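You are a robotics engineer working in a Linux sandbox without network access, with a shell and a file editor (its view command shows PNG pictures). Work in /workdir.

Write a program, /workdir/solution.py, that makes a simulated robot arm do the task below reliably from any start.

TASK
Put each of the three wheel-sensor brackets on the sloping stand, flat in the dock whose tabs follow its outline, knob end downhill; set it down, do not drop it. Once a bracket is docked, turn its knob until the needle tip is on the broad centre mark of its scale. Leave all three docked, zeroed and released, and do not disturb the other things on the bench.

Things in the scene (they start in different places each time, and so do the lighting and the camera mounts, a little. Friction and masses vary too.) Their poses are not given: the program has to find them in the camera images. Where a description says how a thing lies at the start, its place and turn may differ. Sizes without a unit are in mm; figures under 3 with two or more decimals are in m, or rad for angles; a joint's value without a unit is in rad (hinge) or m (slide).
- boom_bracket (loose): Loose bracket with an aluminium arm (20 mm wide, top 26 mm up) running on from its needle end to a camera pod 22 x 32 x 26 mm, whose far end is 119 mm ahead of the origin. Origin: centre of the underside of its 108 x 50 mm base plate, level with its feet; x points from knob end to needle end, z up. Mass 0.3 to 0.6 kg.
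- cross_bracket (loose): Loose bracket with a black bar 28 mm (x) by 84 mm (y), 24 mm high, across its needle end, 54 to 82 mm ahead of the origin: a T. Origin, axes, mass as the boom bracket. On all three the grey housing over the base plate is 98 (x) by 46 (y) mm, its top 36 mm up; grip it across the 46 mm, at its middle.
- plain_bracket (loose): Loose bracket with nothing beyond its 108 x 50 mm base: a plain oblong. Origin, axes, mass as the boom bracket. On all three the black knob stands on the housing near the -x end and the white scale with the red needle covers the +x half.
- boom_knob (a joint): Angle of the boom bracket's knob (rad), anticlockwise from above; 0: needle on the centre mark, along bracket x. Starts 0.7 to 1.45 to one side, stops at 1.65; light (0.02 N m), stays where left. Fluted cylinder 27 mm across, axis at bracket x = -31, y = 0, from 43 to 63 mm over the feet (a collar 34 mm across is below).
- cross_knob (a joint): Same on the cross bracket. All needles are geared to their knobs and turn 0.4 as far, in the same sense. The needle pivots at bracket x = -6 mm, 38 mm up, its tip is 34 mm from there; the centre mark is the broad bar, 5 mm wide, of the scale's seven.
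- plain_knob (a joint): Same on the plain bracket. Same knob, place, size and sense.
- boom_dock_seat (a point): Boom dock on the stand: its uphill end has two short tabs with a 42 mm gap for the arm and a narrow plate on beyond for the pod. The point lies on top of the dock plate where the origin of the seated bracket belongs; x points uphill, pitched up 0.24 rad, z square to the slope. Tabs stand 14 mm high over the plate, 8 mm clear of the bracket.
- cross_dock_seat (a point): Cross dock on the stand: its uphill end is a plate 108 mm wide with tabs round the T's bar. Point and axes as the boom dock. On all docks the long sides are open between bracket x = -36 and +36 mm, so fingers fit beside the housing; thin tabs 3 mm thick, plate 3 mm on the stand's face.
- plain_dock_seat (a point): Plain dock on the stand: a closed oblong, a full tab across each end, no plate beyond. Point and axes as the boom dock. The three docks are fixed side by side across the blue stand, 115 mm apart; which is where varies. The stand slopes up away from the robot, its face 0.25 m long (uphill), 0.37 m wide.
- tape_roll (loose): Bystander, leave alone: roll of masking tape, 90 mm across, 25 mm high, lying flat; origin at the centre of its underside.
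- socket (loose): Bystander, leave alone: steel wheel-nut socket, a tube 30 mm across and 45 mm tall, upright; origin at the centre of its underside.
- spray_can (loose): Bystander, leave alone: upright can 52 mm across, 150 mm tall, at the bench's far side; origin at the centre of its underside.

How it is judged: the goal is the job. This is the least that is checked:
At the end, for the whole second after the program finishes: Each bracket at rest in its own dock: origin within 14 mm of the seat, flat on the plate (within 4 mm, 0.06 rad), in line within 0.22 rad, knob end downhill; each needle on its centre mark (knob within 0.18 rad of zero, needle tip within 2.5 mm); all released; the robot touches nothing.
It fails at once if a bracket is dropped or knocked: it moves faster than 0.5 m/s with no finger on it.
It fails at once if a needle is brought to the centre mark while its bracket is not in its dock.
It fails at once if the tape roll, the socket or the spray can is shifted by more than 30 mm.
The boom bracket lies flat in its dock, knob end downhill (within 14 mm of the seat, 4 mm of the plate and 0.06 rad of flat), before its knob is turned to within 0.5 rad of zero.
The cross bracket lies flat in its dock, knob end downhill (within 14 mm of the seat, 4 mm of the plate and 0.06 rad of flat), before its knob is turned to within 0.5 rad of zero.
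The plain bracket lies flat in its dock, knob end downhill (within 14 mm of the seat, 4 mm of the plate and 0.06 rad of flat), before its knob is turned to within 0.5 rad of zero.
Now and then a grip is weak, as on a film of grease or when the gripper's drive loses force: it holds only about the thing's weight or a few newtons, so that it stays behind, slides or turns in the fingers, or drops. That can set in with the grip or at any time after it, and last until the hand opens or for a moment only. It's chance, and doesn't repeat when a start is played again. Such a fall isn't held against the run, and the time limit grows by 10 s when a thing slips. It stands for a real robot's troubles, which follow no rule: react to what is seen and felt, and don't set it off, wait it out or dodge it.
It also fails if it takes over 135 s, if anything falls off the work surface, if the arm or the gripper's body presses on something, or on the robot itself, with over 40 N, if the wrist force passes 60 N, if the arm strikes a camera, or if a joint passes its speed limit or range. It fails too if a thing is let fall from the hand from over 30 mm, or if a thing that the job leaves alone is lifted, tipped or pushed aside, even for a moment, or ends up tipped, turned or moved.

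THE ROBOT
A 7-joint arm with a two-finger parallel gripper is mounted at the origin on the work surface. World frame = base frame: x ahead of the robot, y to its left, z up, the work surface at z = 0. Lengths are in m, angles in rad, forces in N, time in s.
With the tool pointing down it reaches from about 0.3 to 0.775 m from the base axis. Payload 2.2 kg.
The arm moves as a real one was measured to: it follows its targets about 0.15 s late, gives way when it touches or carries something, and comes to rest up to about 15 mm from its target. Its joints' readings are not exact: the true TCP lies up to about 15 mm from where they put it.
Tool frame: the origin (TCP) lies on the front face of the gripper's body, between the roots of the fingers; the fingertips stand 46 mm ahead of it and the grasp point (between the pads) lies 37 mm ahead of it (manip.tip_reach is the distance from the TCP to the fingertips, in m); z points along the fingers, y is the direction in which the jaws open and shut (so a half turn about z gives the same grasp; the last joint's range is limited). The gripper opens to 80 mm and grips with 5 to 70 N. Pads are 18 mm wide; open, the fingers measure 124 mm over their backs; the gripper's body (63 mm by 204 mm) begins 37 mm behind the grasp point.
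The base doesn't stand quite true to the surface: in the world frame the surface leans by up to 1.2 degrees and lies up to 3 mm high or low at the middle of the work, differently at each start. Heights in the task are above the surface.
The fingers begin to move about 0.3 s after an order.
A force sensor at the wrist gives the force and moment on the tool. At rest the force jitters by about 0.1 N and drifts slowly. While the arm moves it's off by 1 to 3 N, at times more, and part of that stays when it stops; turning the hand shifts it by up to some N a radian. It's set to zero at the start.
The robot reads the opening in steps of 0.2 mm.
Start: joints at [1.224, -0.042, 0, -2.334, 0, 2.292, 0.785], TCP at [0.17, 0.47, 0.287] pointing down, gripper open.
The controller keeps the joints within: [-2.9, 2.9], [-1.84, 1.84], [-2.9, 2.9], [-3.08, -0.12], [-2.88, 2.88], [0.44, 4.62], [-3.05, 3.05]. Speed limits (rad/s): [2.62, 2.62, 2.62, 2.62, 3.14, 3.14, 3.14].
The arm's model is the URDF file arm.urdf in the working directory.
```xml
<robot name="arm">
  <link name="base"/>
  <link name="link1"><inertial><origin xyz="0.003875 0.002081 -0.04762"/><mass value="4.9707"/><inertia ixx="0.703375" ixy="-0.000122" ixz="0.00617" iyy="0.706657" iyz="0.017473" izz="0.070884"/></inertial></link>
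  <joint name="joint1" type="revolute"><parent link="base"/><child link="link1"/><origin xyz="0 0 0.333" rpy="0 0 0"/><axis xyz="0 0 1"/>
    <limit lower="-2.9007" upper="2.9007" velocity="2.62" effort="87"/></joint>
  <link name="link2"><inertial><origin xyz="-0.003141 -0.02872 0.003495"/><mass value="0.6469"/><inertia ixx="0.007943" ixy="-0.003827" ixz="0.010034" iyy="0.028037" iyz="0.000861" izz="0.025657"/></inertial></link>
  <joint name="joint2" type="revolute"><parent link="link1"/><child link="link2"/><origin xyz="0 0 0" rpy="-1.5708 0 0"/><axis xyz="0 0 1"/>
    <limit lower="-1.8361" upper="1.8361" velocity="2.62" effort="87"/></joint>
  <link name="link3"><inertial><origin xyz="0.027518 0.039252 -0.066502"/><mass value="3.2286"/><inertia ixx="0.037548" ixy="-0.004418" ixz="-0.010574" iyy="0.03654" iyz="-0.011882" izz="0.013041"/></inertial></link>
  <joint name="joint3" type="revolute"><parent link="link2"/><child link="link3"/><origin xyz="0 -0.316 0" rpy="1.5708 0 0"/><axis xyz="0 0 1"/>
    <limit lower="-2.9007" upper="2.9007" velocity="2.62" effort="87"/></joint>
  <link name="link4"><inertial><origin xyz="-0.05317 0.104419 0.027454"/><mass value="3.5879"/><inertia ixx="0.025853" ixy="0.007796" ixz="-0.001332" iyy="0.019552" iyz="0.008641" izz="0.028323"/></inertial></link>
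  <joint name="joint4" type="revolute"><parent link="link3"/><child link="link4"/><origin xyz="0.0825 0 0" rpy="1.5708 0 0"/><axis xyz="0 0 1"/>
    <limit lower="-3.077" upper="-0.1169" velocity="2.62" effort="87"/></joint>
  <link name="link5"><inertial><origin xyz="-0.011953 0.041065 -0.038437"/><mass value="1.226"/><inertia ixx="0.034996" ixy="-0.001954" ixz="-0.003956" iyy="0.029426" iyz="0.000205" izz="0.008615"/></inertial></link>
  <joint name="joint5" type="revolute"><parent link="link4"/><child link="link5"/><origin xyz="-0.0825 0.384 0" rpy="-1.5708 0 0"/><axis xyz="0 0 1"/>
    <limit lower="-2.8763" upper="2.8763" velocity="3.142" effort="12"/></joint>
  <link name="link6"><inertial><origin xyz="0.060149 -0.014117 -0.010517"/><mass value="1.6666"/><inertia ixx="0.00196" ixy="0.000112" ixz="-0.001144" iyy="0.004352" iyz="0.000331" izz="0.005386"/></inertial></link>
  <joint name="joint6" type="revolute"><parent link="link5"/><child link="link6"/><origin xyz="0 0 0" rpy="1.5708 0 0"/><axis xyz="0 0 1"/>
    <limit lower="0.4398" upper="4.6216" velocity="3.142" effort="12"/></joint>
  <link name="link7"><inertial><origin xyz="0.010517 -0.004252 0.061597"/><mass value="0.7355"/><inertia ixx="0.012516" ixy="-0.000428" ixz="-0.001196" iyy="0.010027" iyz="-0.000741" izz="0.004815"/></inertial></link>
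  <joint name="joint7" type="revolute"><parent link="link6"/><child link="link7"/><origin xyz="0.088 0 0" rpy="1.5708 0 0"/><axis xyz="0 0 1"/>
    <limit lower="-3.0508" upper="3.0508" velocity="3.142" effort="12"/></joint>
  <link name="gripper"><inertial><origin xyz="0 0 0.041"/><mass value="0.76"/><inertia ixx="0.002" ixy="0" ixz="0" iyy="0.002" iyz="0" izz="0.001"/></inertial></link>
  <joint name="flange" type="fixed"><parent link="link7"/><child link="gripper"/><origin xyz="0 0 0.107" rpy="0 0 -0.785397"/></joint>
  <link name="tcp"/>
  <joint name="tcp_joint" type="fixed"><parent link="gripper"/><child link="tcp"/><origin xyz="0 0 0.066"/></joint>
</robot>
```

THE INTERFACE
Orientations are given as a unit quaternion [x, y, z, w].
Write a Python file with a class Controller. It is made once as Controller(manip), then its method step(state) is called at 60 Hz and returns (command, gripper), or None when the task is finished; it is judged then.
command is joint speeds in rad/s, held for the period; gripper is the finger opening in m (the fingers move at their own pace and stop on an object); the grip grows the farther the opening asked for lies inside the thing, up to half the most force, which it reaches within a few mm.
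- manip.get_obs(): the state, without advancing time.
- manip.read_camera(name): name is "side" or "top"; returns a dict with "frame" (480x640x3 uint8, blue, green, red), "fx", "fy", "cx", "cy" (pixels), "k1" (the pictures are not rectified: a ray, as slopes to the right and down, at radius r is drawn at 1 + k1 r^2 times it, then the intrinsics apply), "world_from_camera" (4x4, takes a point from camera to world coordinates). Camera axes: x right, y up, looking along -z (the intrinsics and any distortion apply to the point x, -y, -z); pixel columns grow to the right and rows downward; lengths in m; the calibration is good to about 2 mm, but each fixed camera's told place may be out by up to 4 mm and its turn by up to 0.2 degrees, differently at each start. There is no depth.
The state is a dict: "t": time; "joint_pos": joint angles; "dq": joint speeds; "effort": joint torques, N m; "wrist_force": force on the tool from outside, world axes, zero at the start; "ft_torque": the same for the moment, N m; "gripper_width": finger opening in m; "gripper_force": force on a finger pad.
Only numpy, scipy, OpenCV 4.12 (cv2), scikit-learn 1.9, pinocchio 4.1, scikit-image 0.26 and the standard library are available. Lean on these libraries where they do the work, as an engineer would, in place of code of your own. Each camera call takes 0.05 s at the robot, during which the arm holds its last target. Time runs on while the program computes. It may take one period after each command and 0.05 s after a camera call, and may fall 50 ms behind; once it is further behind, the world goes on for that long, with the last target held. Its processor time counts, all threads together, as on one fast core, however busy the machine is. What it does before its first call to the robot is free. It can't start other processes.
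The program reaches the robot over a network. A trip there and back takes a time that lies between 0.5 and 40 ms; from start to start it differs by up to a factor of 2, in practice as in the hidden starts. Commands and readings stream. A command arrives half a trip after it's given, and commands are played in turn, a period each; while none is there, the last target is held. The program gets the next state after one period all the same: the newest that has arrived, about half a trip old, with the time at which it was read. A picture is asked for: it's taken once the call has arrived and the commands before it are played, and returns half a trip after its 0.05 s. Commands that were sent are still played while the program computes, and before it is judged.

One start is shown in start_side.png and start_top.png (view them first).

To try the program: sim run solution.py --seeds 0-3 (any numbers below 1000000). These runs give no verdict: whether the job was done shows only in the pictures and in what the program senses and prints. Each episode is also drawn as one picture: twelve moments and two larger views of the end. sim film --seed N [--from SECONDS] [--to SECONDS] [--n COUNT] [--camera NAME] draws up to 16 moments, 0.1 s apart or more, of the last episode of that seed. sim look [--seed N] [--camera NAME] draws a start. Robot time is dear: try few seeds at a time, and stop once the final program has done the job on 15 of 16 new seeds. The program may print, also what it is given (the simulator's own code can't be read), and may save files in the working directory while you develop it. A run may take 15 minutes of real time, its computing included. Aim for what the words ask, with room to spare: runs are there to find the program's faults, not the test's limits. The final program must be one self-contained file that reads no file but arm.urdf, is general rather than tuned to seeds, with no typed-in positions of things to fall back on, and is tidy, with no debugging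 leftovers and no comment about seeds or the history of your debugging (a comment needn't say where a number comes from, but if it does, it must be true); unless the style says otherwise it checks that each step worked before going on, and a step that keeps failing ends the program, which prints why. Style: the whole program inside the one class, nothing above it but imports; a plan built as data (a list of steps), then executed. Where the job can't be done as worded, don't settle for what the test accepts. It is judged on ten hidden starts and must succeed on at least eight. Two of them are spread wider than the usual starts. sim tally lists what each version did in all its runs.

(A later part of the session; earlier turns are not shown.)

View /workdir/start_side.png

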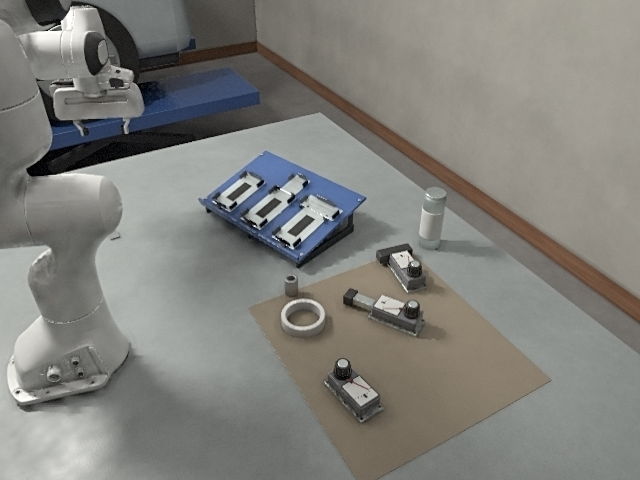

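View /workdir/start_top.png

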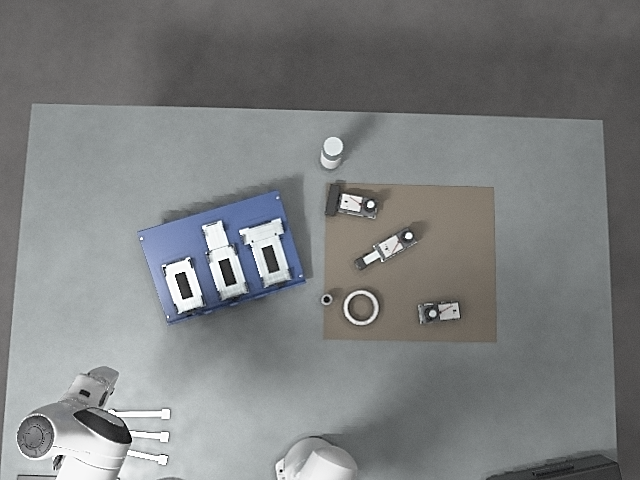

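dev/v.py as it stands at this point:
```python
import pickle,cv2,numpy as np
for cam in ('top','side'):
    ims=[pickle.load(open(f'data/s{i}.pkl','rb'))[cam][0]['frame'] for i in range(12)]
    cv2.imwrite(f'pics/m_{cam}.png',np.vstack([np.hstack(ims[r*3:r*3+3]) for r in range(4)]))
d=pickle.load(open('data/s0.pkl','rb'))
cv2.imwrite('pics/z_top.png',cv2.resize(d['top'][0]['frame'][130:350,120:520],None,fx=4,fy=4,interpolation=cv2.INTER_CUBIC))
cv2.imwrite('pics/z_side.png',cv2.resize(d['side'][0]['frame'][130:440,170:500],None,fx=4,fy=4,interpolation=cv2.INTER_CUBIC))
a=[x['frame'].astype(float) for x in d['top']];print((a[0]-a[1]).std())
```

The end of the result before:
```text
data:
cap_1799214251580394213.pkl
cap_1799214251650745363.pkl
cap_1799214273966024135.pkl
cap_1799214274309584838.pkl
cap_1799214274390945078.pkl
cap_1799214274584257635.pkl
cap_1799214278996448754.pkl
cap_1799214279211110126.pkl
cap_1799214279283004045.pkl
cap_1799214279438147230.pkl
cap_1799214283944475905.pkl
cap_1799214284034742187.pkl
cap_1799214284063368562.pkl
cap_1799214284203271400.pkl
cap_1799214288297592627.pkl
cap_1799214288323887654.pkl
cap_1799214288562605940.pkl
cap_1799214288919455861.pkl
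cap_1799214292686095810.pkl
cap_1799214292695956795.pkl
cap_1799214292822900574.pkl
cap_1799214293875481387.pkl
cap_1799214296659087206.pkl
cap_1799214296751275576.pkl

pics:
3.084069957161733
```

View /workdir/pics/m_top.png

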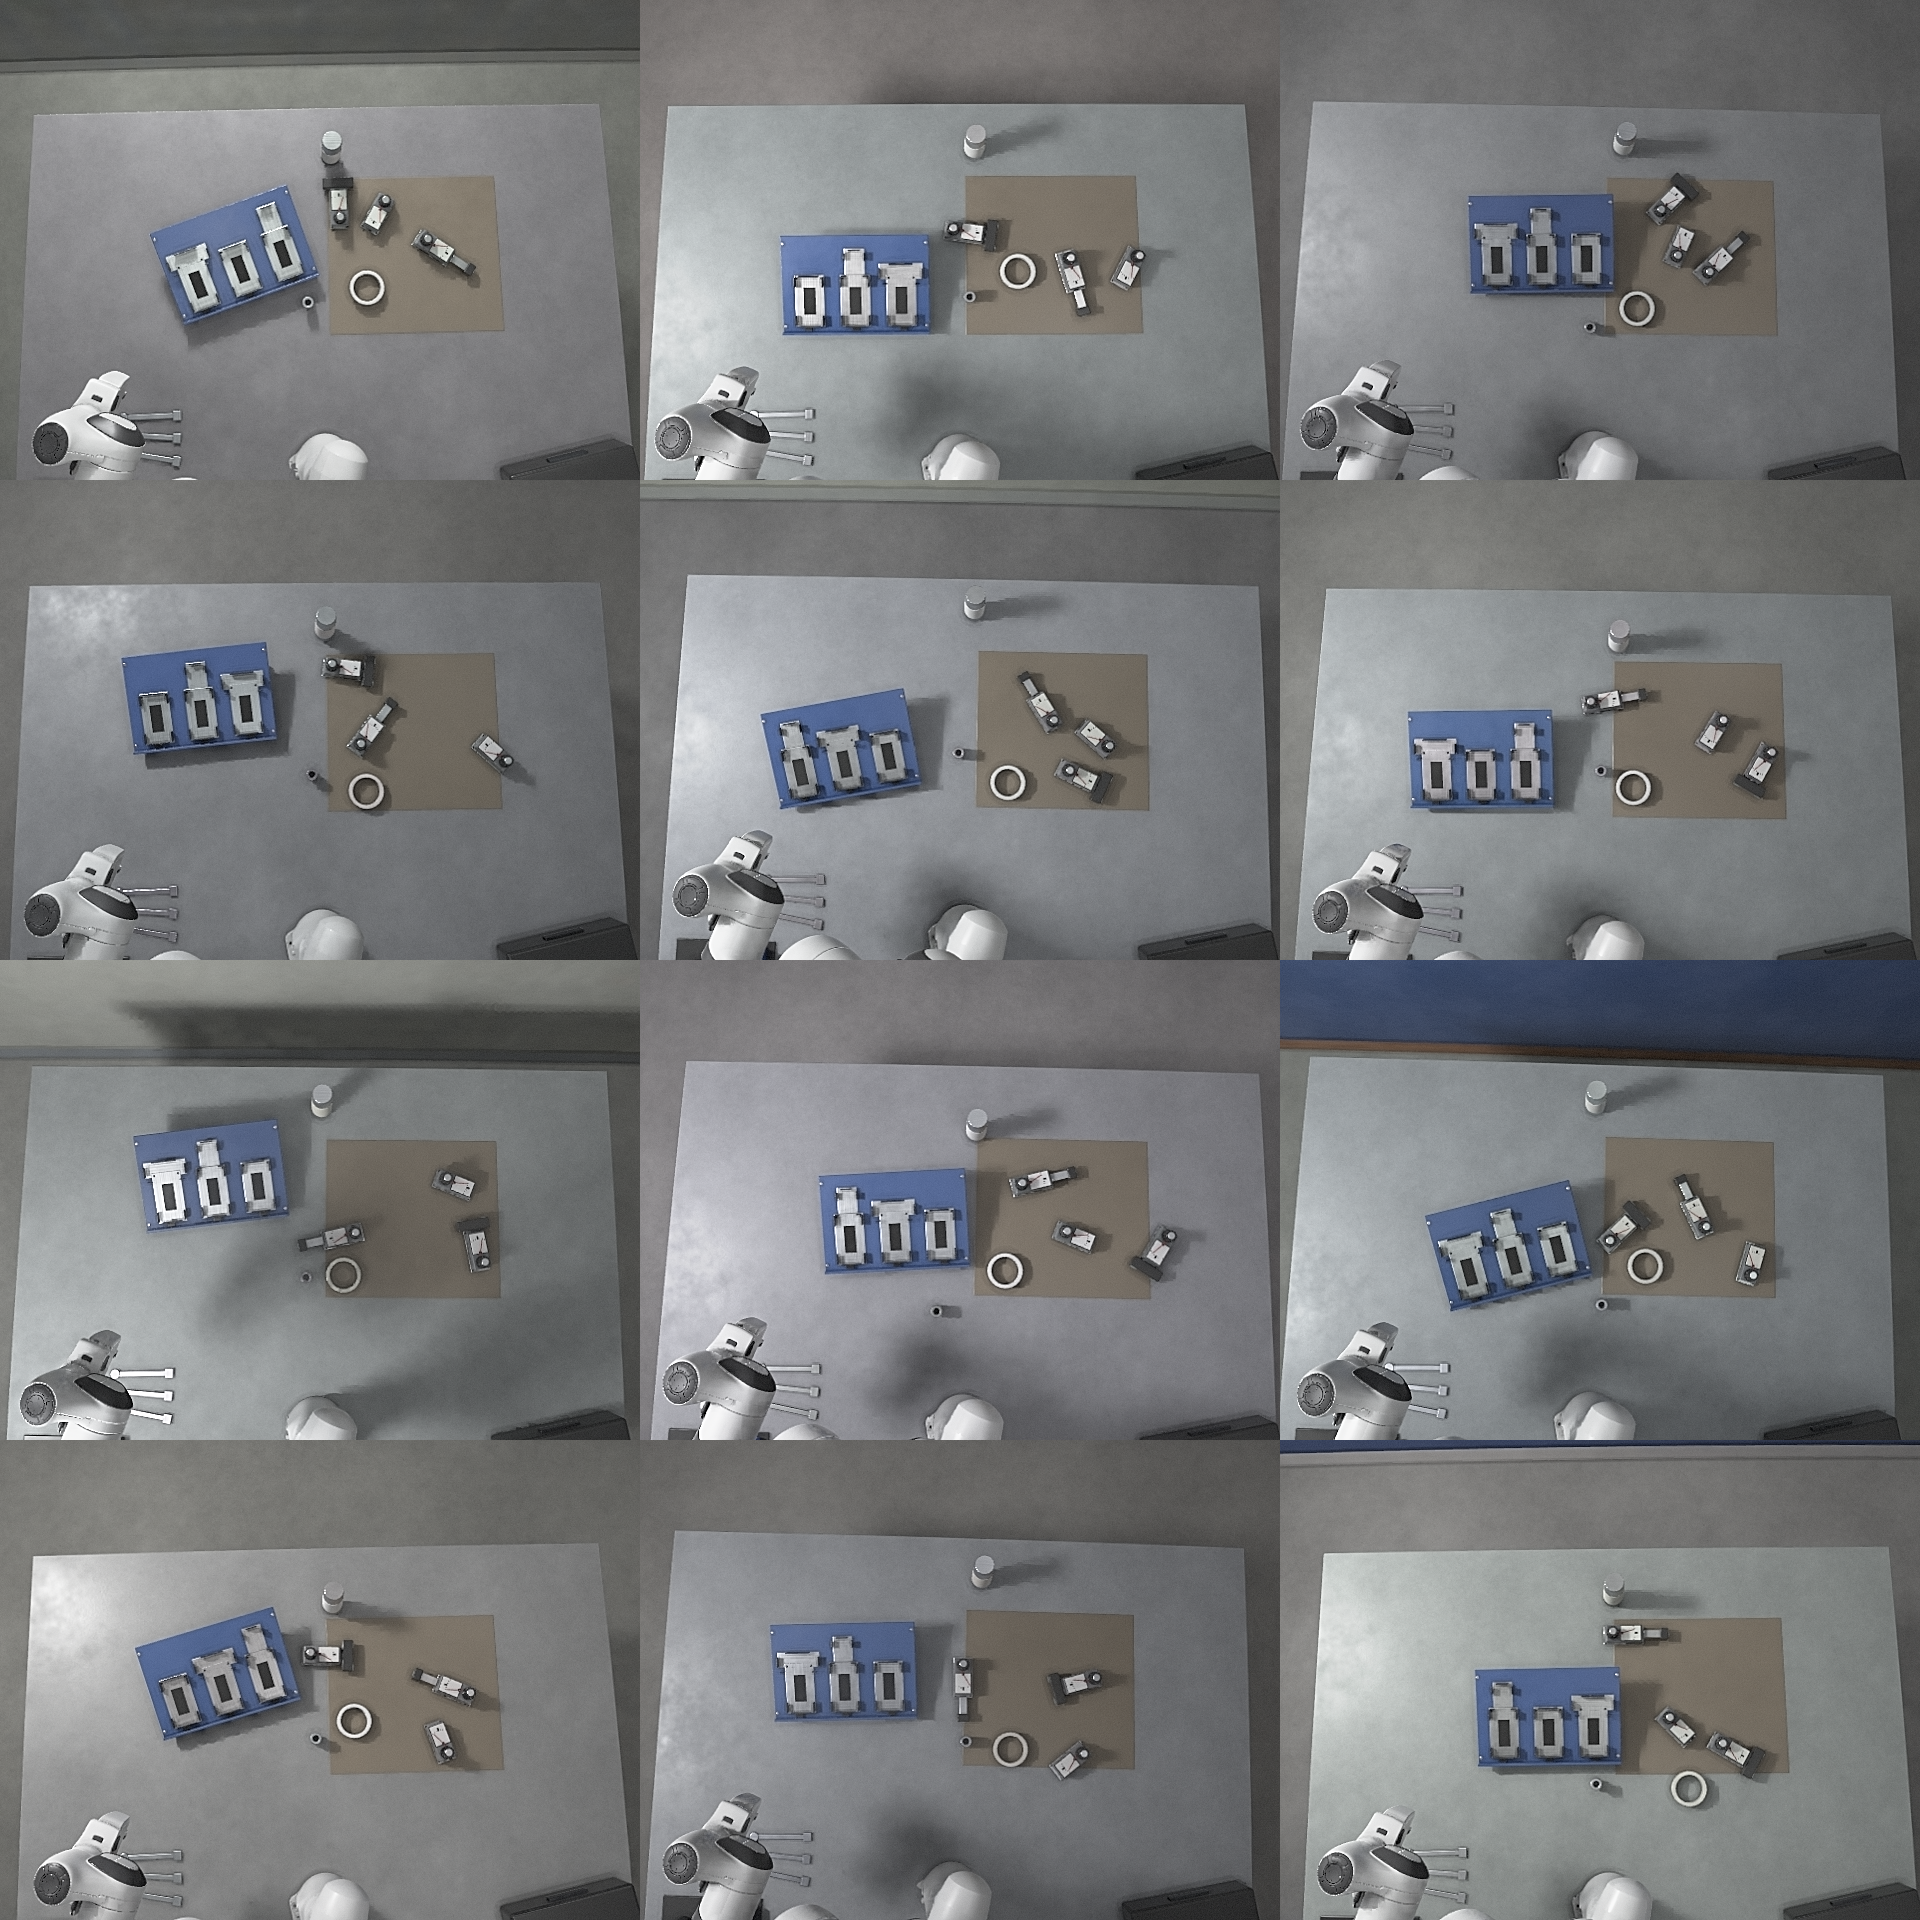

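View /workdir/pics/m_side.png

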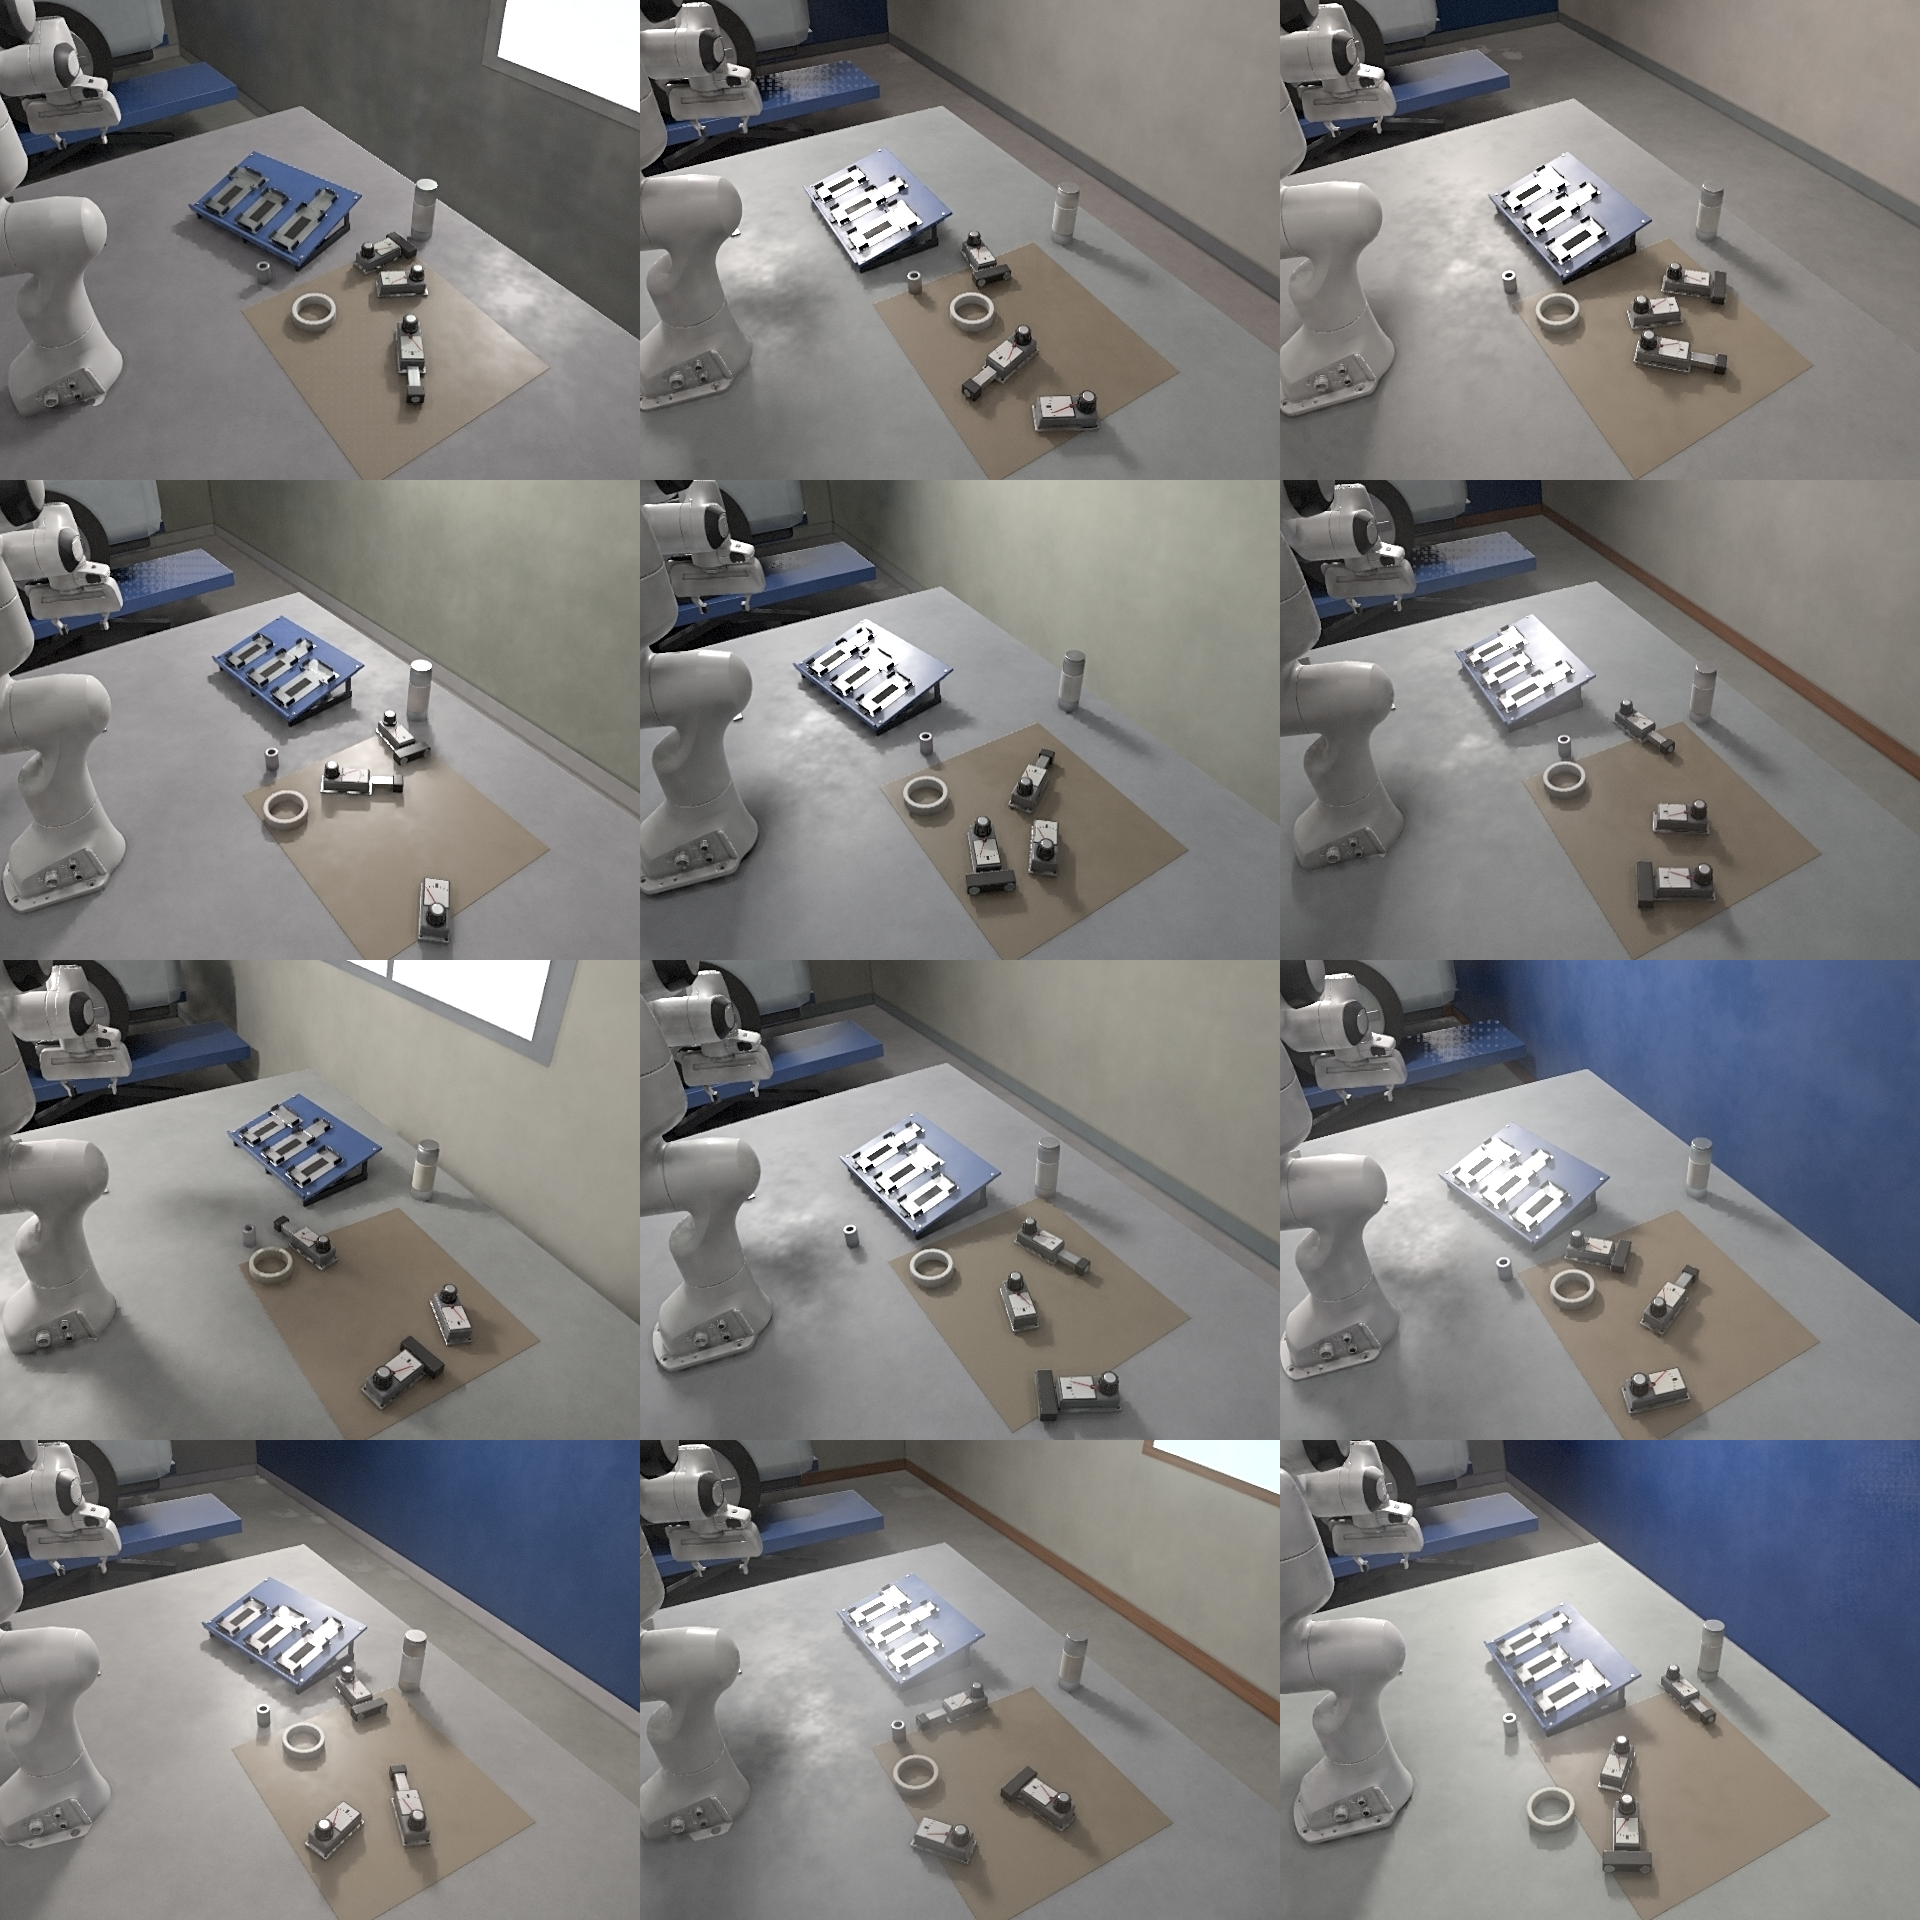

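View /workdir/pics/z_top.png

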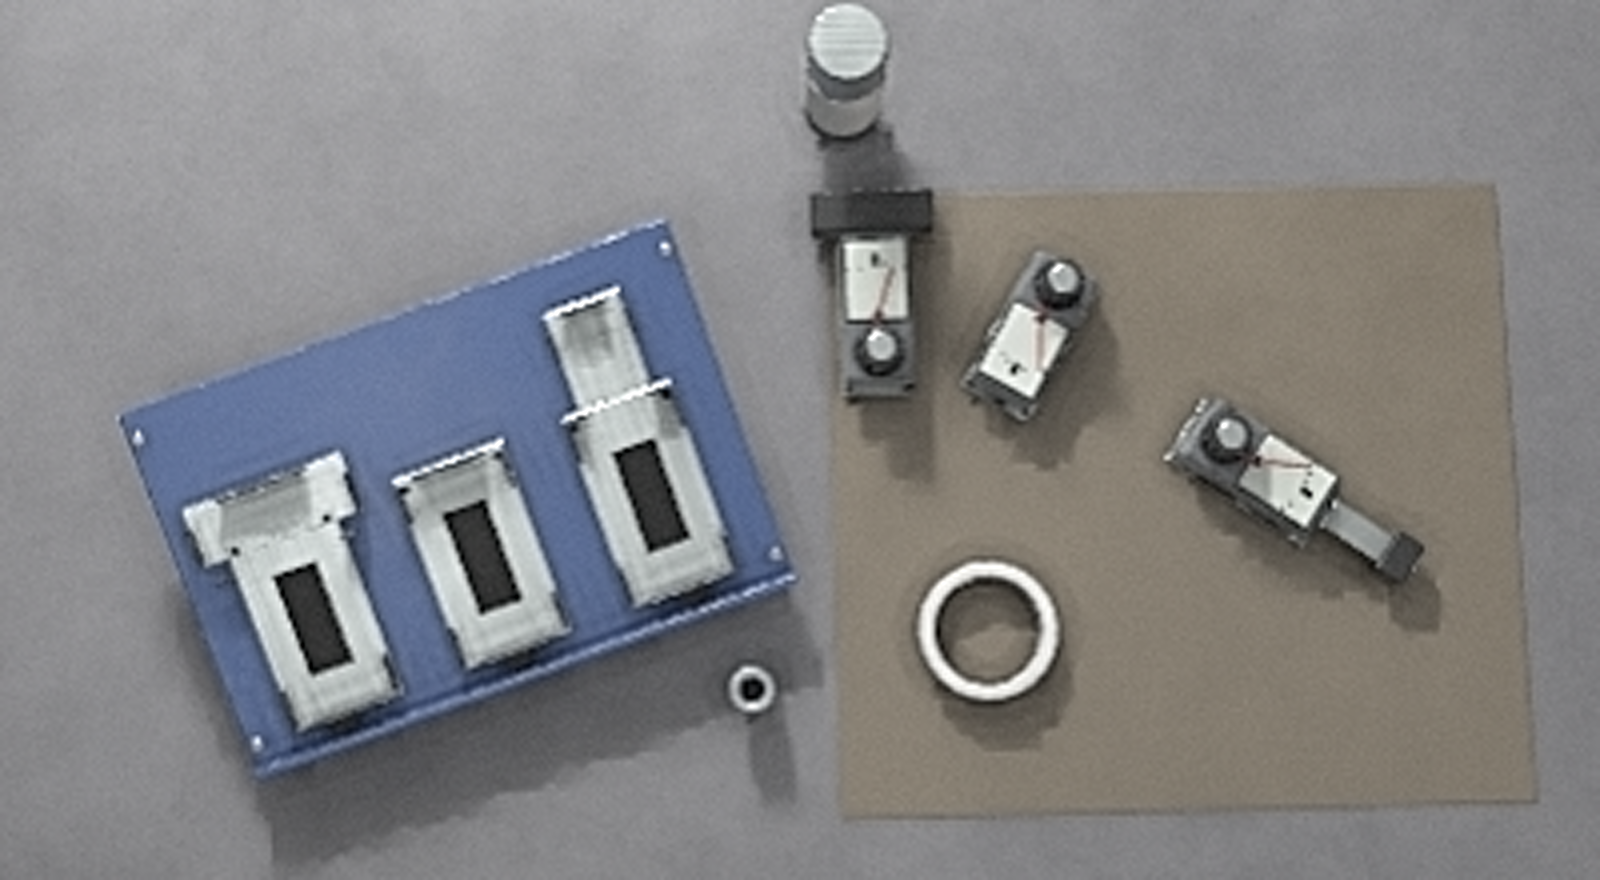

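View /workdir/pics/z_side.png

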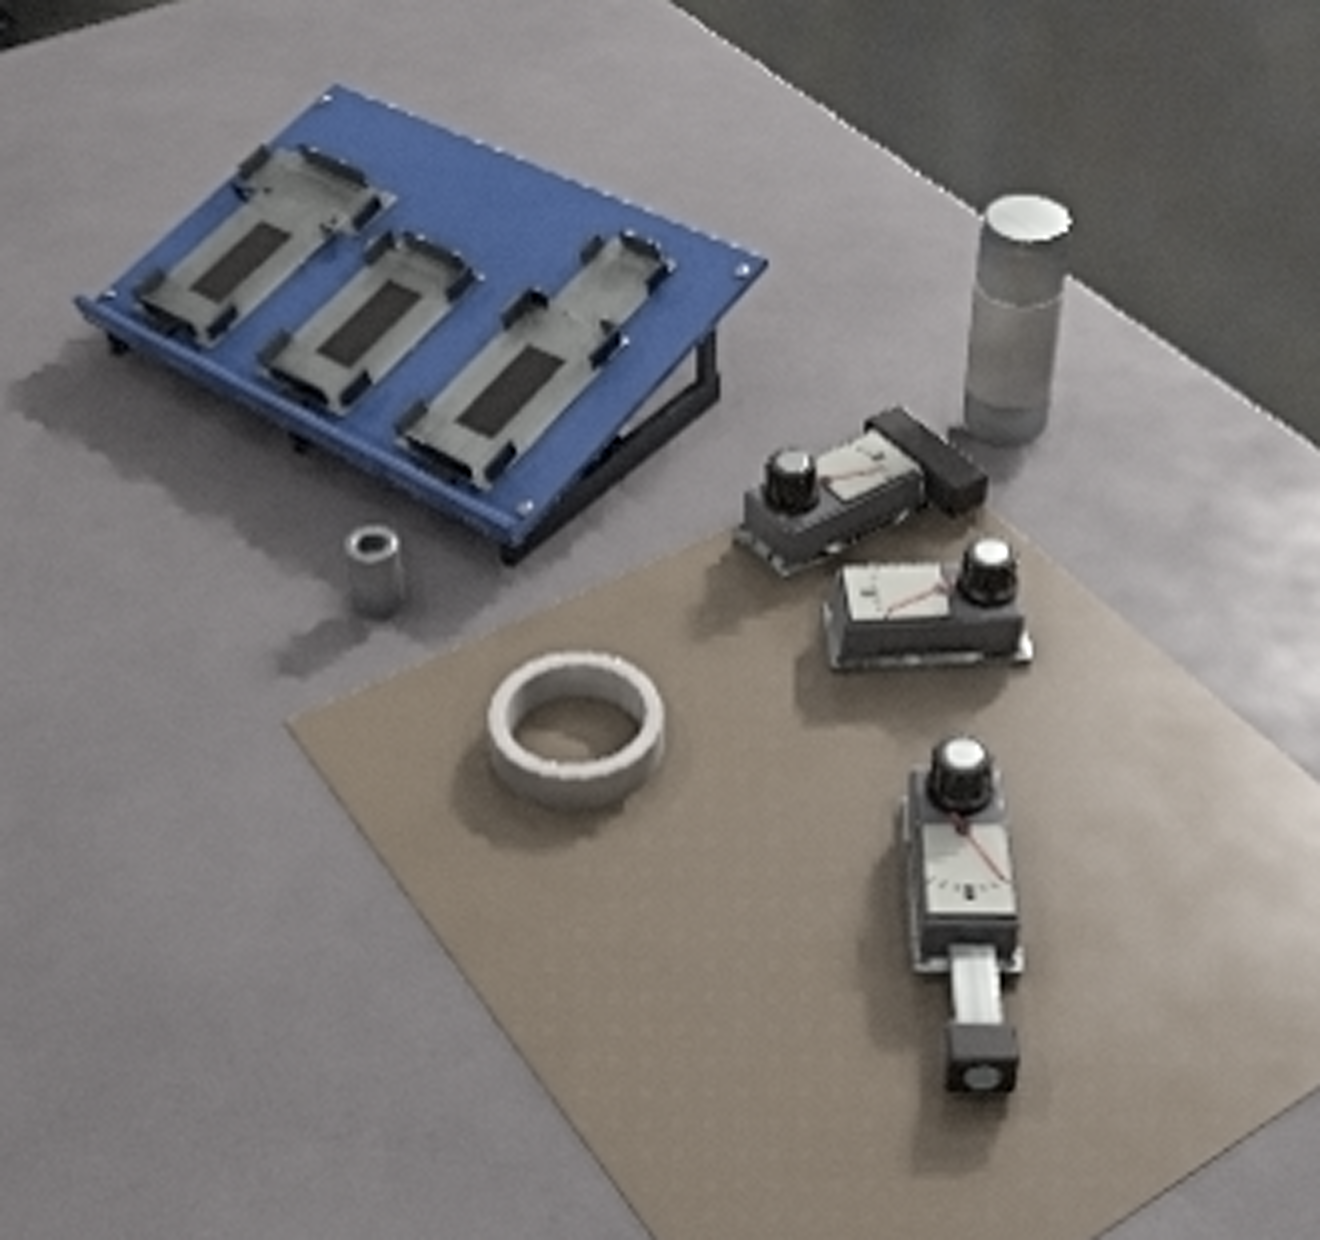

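```bash
cd /workdir; cat > dev/exp1.py <<'E'
import numpy as np, pickle, time, pinocchio as pin
from scipy.spatial.transform import Rotation as Rot
class Controller:
    def __init__(s, m):
        s.m=m; s.model=pin.buildModelFromUrdf('arm.urdf'); s.data=s.model.createData(); s.fid=s.model.getFrameId('tcp')
        s.g=s.run(); s.log=[]; s.shots=[]; s.w=0.08
    def fk(s,q):
        pin.framesForwardKinematics(s.model,s.data,q); return s.data.oMf[s.fid].copy()
    def ik(s,p,R,q):
        q=q.copy()
        for i in range(60):
            T=s.fk(q); e=np.r_[p-T.translation,pin.log3(R@T.rotation.T)]
            J=pin.computeFrameJacobian(s.model,s.data,q,s.fid,pin.LOCAL_WORLD_ALIGNED)
            k=[0,1,3,4,5,6]
            d=np.linalg.solve(J[:,k],e); q[k]+=d*min(1,0.3/np.abs(d).max())
        return q
    def go(s,q,T):
        q0=s.qt.copy(); n=int(T*60)
        for i in range(1,n+1):
            u=i/n; qq=q0+(q-q0)*(10*u**3-15*u**4+6*u**5); v=(qq-s.qt)*60; s.qt=qq; yield v
    def wait(s,T):
        for i in range(int(T*60)): yield np.zeros(7)
    def shot(s):
        s.shots.append(dict(st=s.st,top=s.m.read_camera('top'),side=s.m.read_camera('side')))
    def run(s):
        s.qt=s.st['joint_pos'].copy(); s.shot()
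        for x,y,z,yaw,tilt in [(.5,.2,.22,0,0),(.5,.2,.22,0,.7),(.5,.2,.22,0,-.24),(.5,-.25,.16,0,0),(.5,-.25,.16,0,.7),(.5,-.25,.16,1.,0),(.5,-.25,.16,-1.4,0),(.4,-.1,.16,-.6,0)]:
            R=(Rot.from_euler('z',yaw)*Rot.from_euler('y',-tilt)*Rot.from_euler('x',np.pi)).as_matrix()
            q=s.ik(np.array([x,y,z]),R,s.qt)
            yield from s.go(q,1.6); yield from s.wait(1.0); s.shot()
            print(np.round(q,2),np.round((s.st['joint_pos']-q)*1000,1),np.round((s.fk(s.st['joint_pos']).translation-[x,y,z])*1000,1),s.st['wrist_force'].round(2))
            s.w=0.08-s.w; yield from s.wait(1.3); s.shot()
        pickle.dump((s.log,s.shots),open('/workdir/data/e1_%d.pkl'%time.time_ns(),'wb'))
    def step(s, st):
        s.st=st
        v=next(s.g,None)
        if v is None: return None
        s.log.append((st,s.qt.copy(),s.w))
        return v,s.w
E
time sim run dev/exp1.py --seeds 0; mv data/e1_* data/e1.pkl
cat > dev/v.py <<'E'
import pickle,cv2,numpy as np
log,sh=pickle.load(open('data/e1.pkl','rb'))
for cam in ('top','side'):
    ims=[sh[i][cam]['frame'] for i in (1,4,5,8,9,12,13,16,2)]
    cv2.imwrite(f'pics/m_{cam}.png',np.vstack([np.hstack(ims[r*3:r*3+3]) for r in range(3)]))
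E
python dev/v.py; python -c "import matplotlib"
```

View /workdir/pics/m_top.png

View /workdir/pics/m_side.png

```text
seed 0: ran (34.24 s)
  peaks (forces smoothed over 0.04 s; joint_speed as a share of its limit): {'wrist_N': 2.02, 'joint_speed': 0.69}
  printed:
    [ 0.38  0.18  0.   -2.25 -0.    2.43  1.17] [ 15.5  -8.7 -15.6  -8.4   0.1 -11.3 -24.4] [-4.  -1.8  0.3] [ 2.12 -1.72 -0.42]
    [ 0.28  0.17  0.   -2.33 -1.75  2.96  2.76] [ 20.    8.  -14.9   3.4  22.3 -20.  -35.5] [ 2.5 -0.2 -2.8] [ 1.78 -1.98  1.56]
    [ 0.36  0.25  0.   -2.09  0.1   2.12  1.09] [  1.9 -12.8  -0.4 -25.7 -24.2  40.9  24.6] [-0.5 -2.5 -1. ] [ 2.13 -1.99 -0.45]
    [-0.46  0.35  0.   -2.19 -0.    2.54  0.32] [ 14.6   2.6 -13.5  11.5  12.4 -23.9   8. ] [0.7 0.4 0.8] [ 1.83 -2.18 -0.04]
    [-0.4   0.35  0.   -2.22  1.88  2.88 -1.42] [ -4.9   2.5  -4.5  -1.5 -26.1 -24.9  22. ] [ 0.5 -1.4 -1.4] [ 1.68 -2.3   1.77]
    [-0.46  0.35  0.   -2.19 -0.    2.54 -0.68] [  6.5   2.6  -4.5 -10.5  24.5  36.6 -33.8] [ 1.7  0.8 -2.1] [0.61 0.27 0.16]
    [-0.46  0.35  0.   -2.19 -0.    2.54  1.72] [  5.7   2.6  -4.5 -10.5  10.2  34.5 -28.9] [ 1.1  0.3 -2.3] [ 0.41 -4.79 -0.06]
    [-0.25  0.02  0.   -2.69 -0.    2.71  1.14] [ -6.1  16.5   5.3  17.6   8.6 -21.5  10.3] [ 1.9 -0.8 -3. ] [ 1.93 -3.5   0.26]
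seed 0 drawn, picture: /workdir/pics/film_25_0.png
1 run

real	0m35.604s
user	0m0.017s
sys	0m0.013s
Traceback (most recent call last):
  File "<string>", line 1, in <module>
    import matplotlib
ModuleNotFoundError: No module named 'matplotlib'
```

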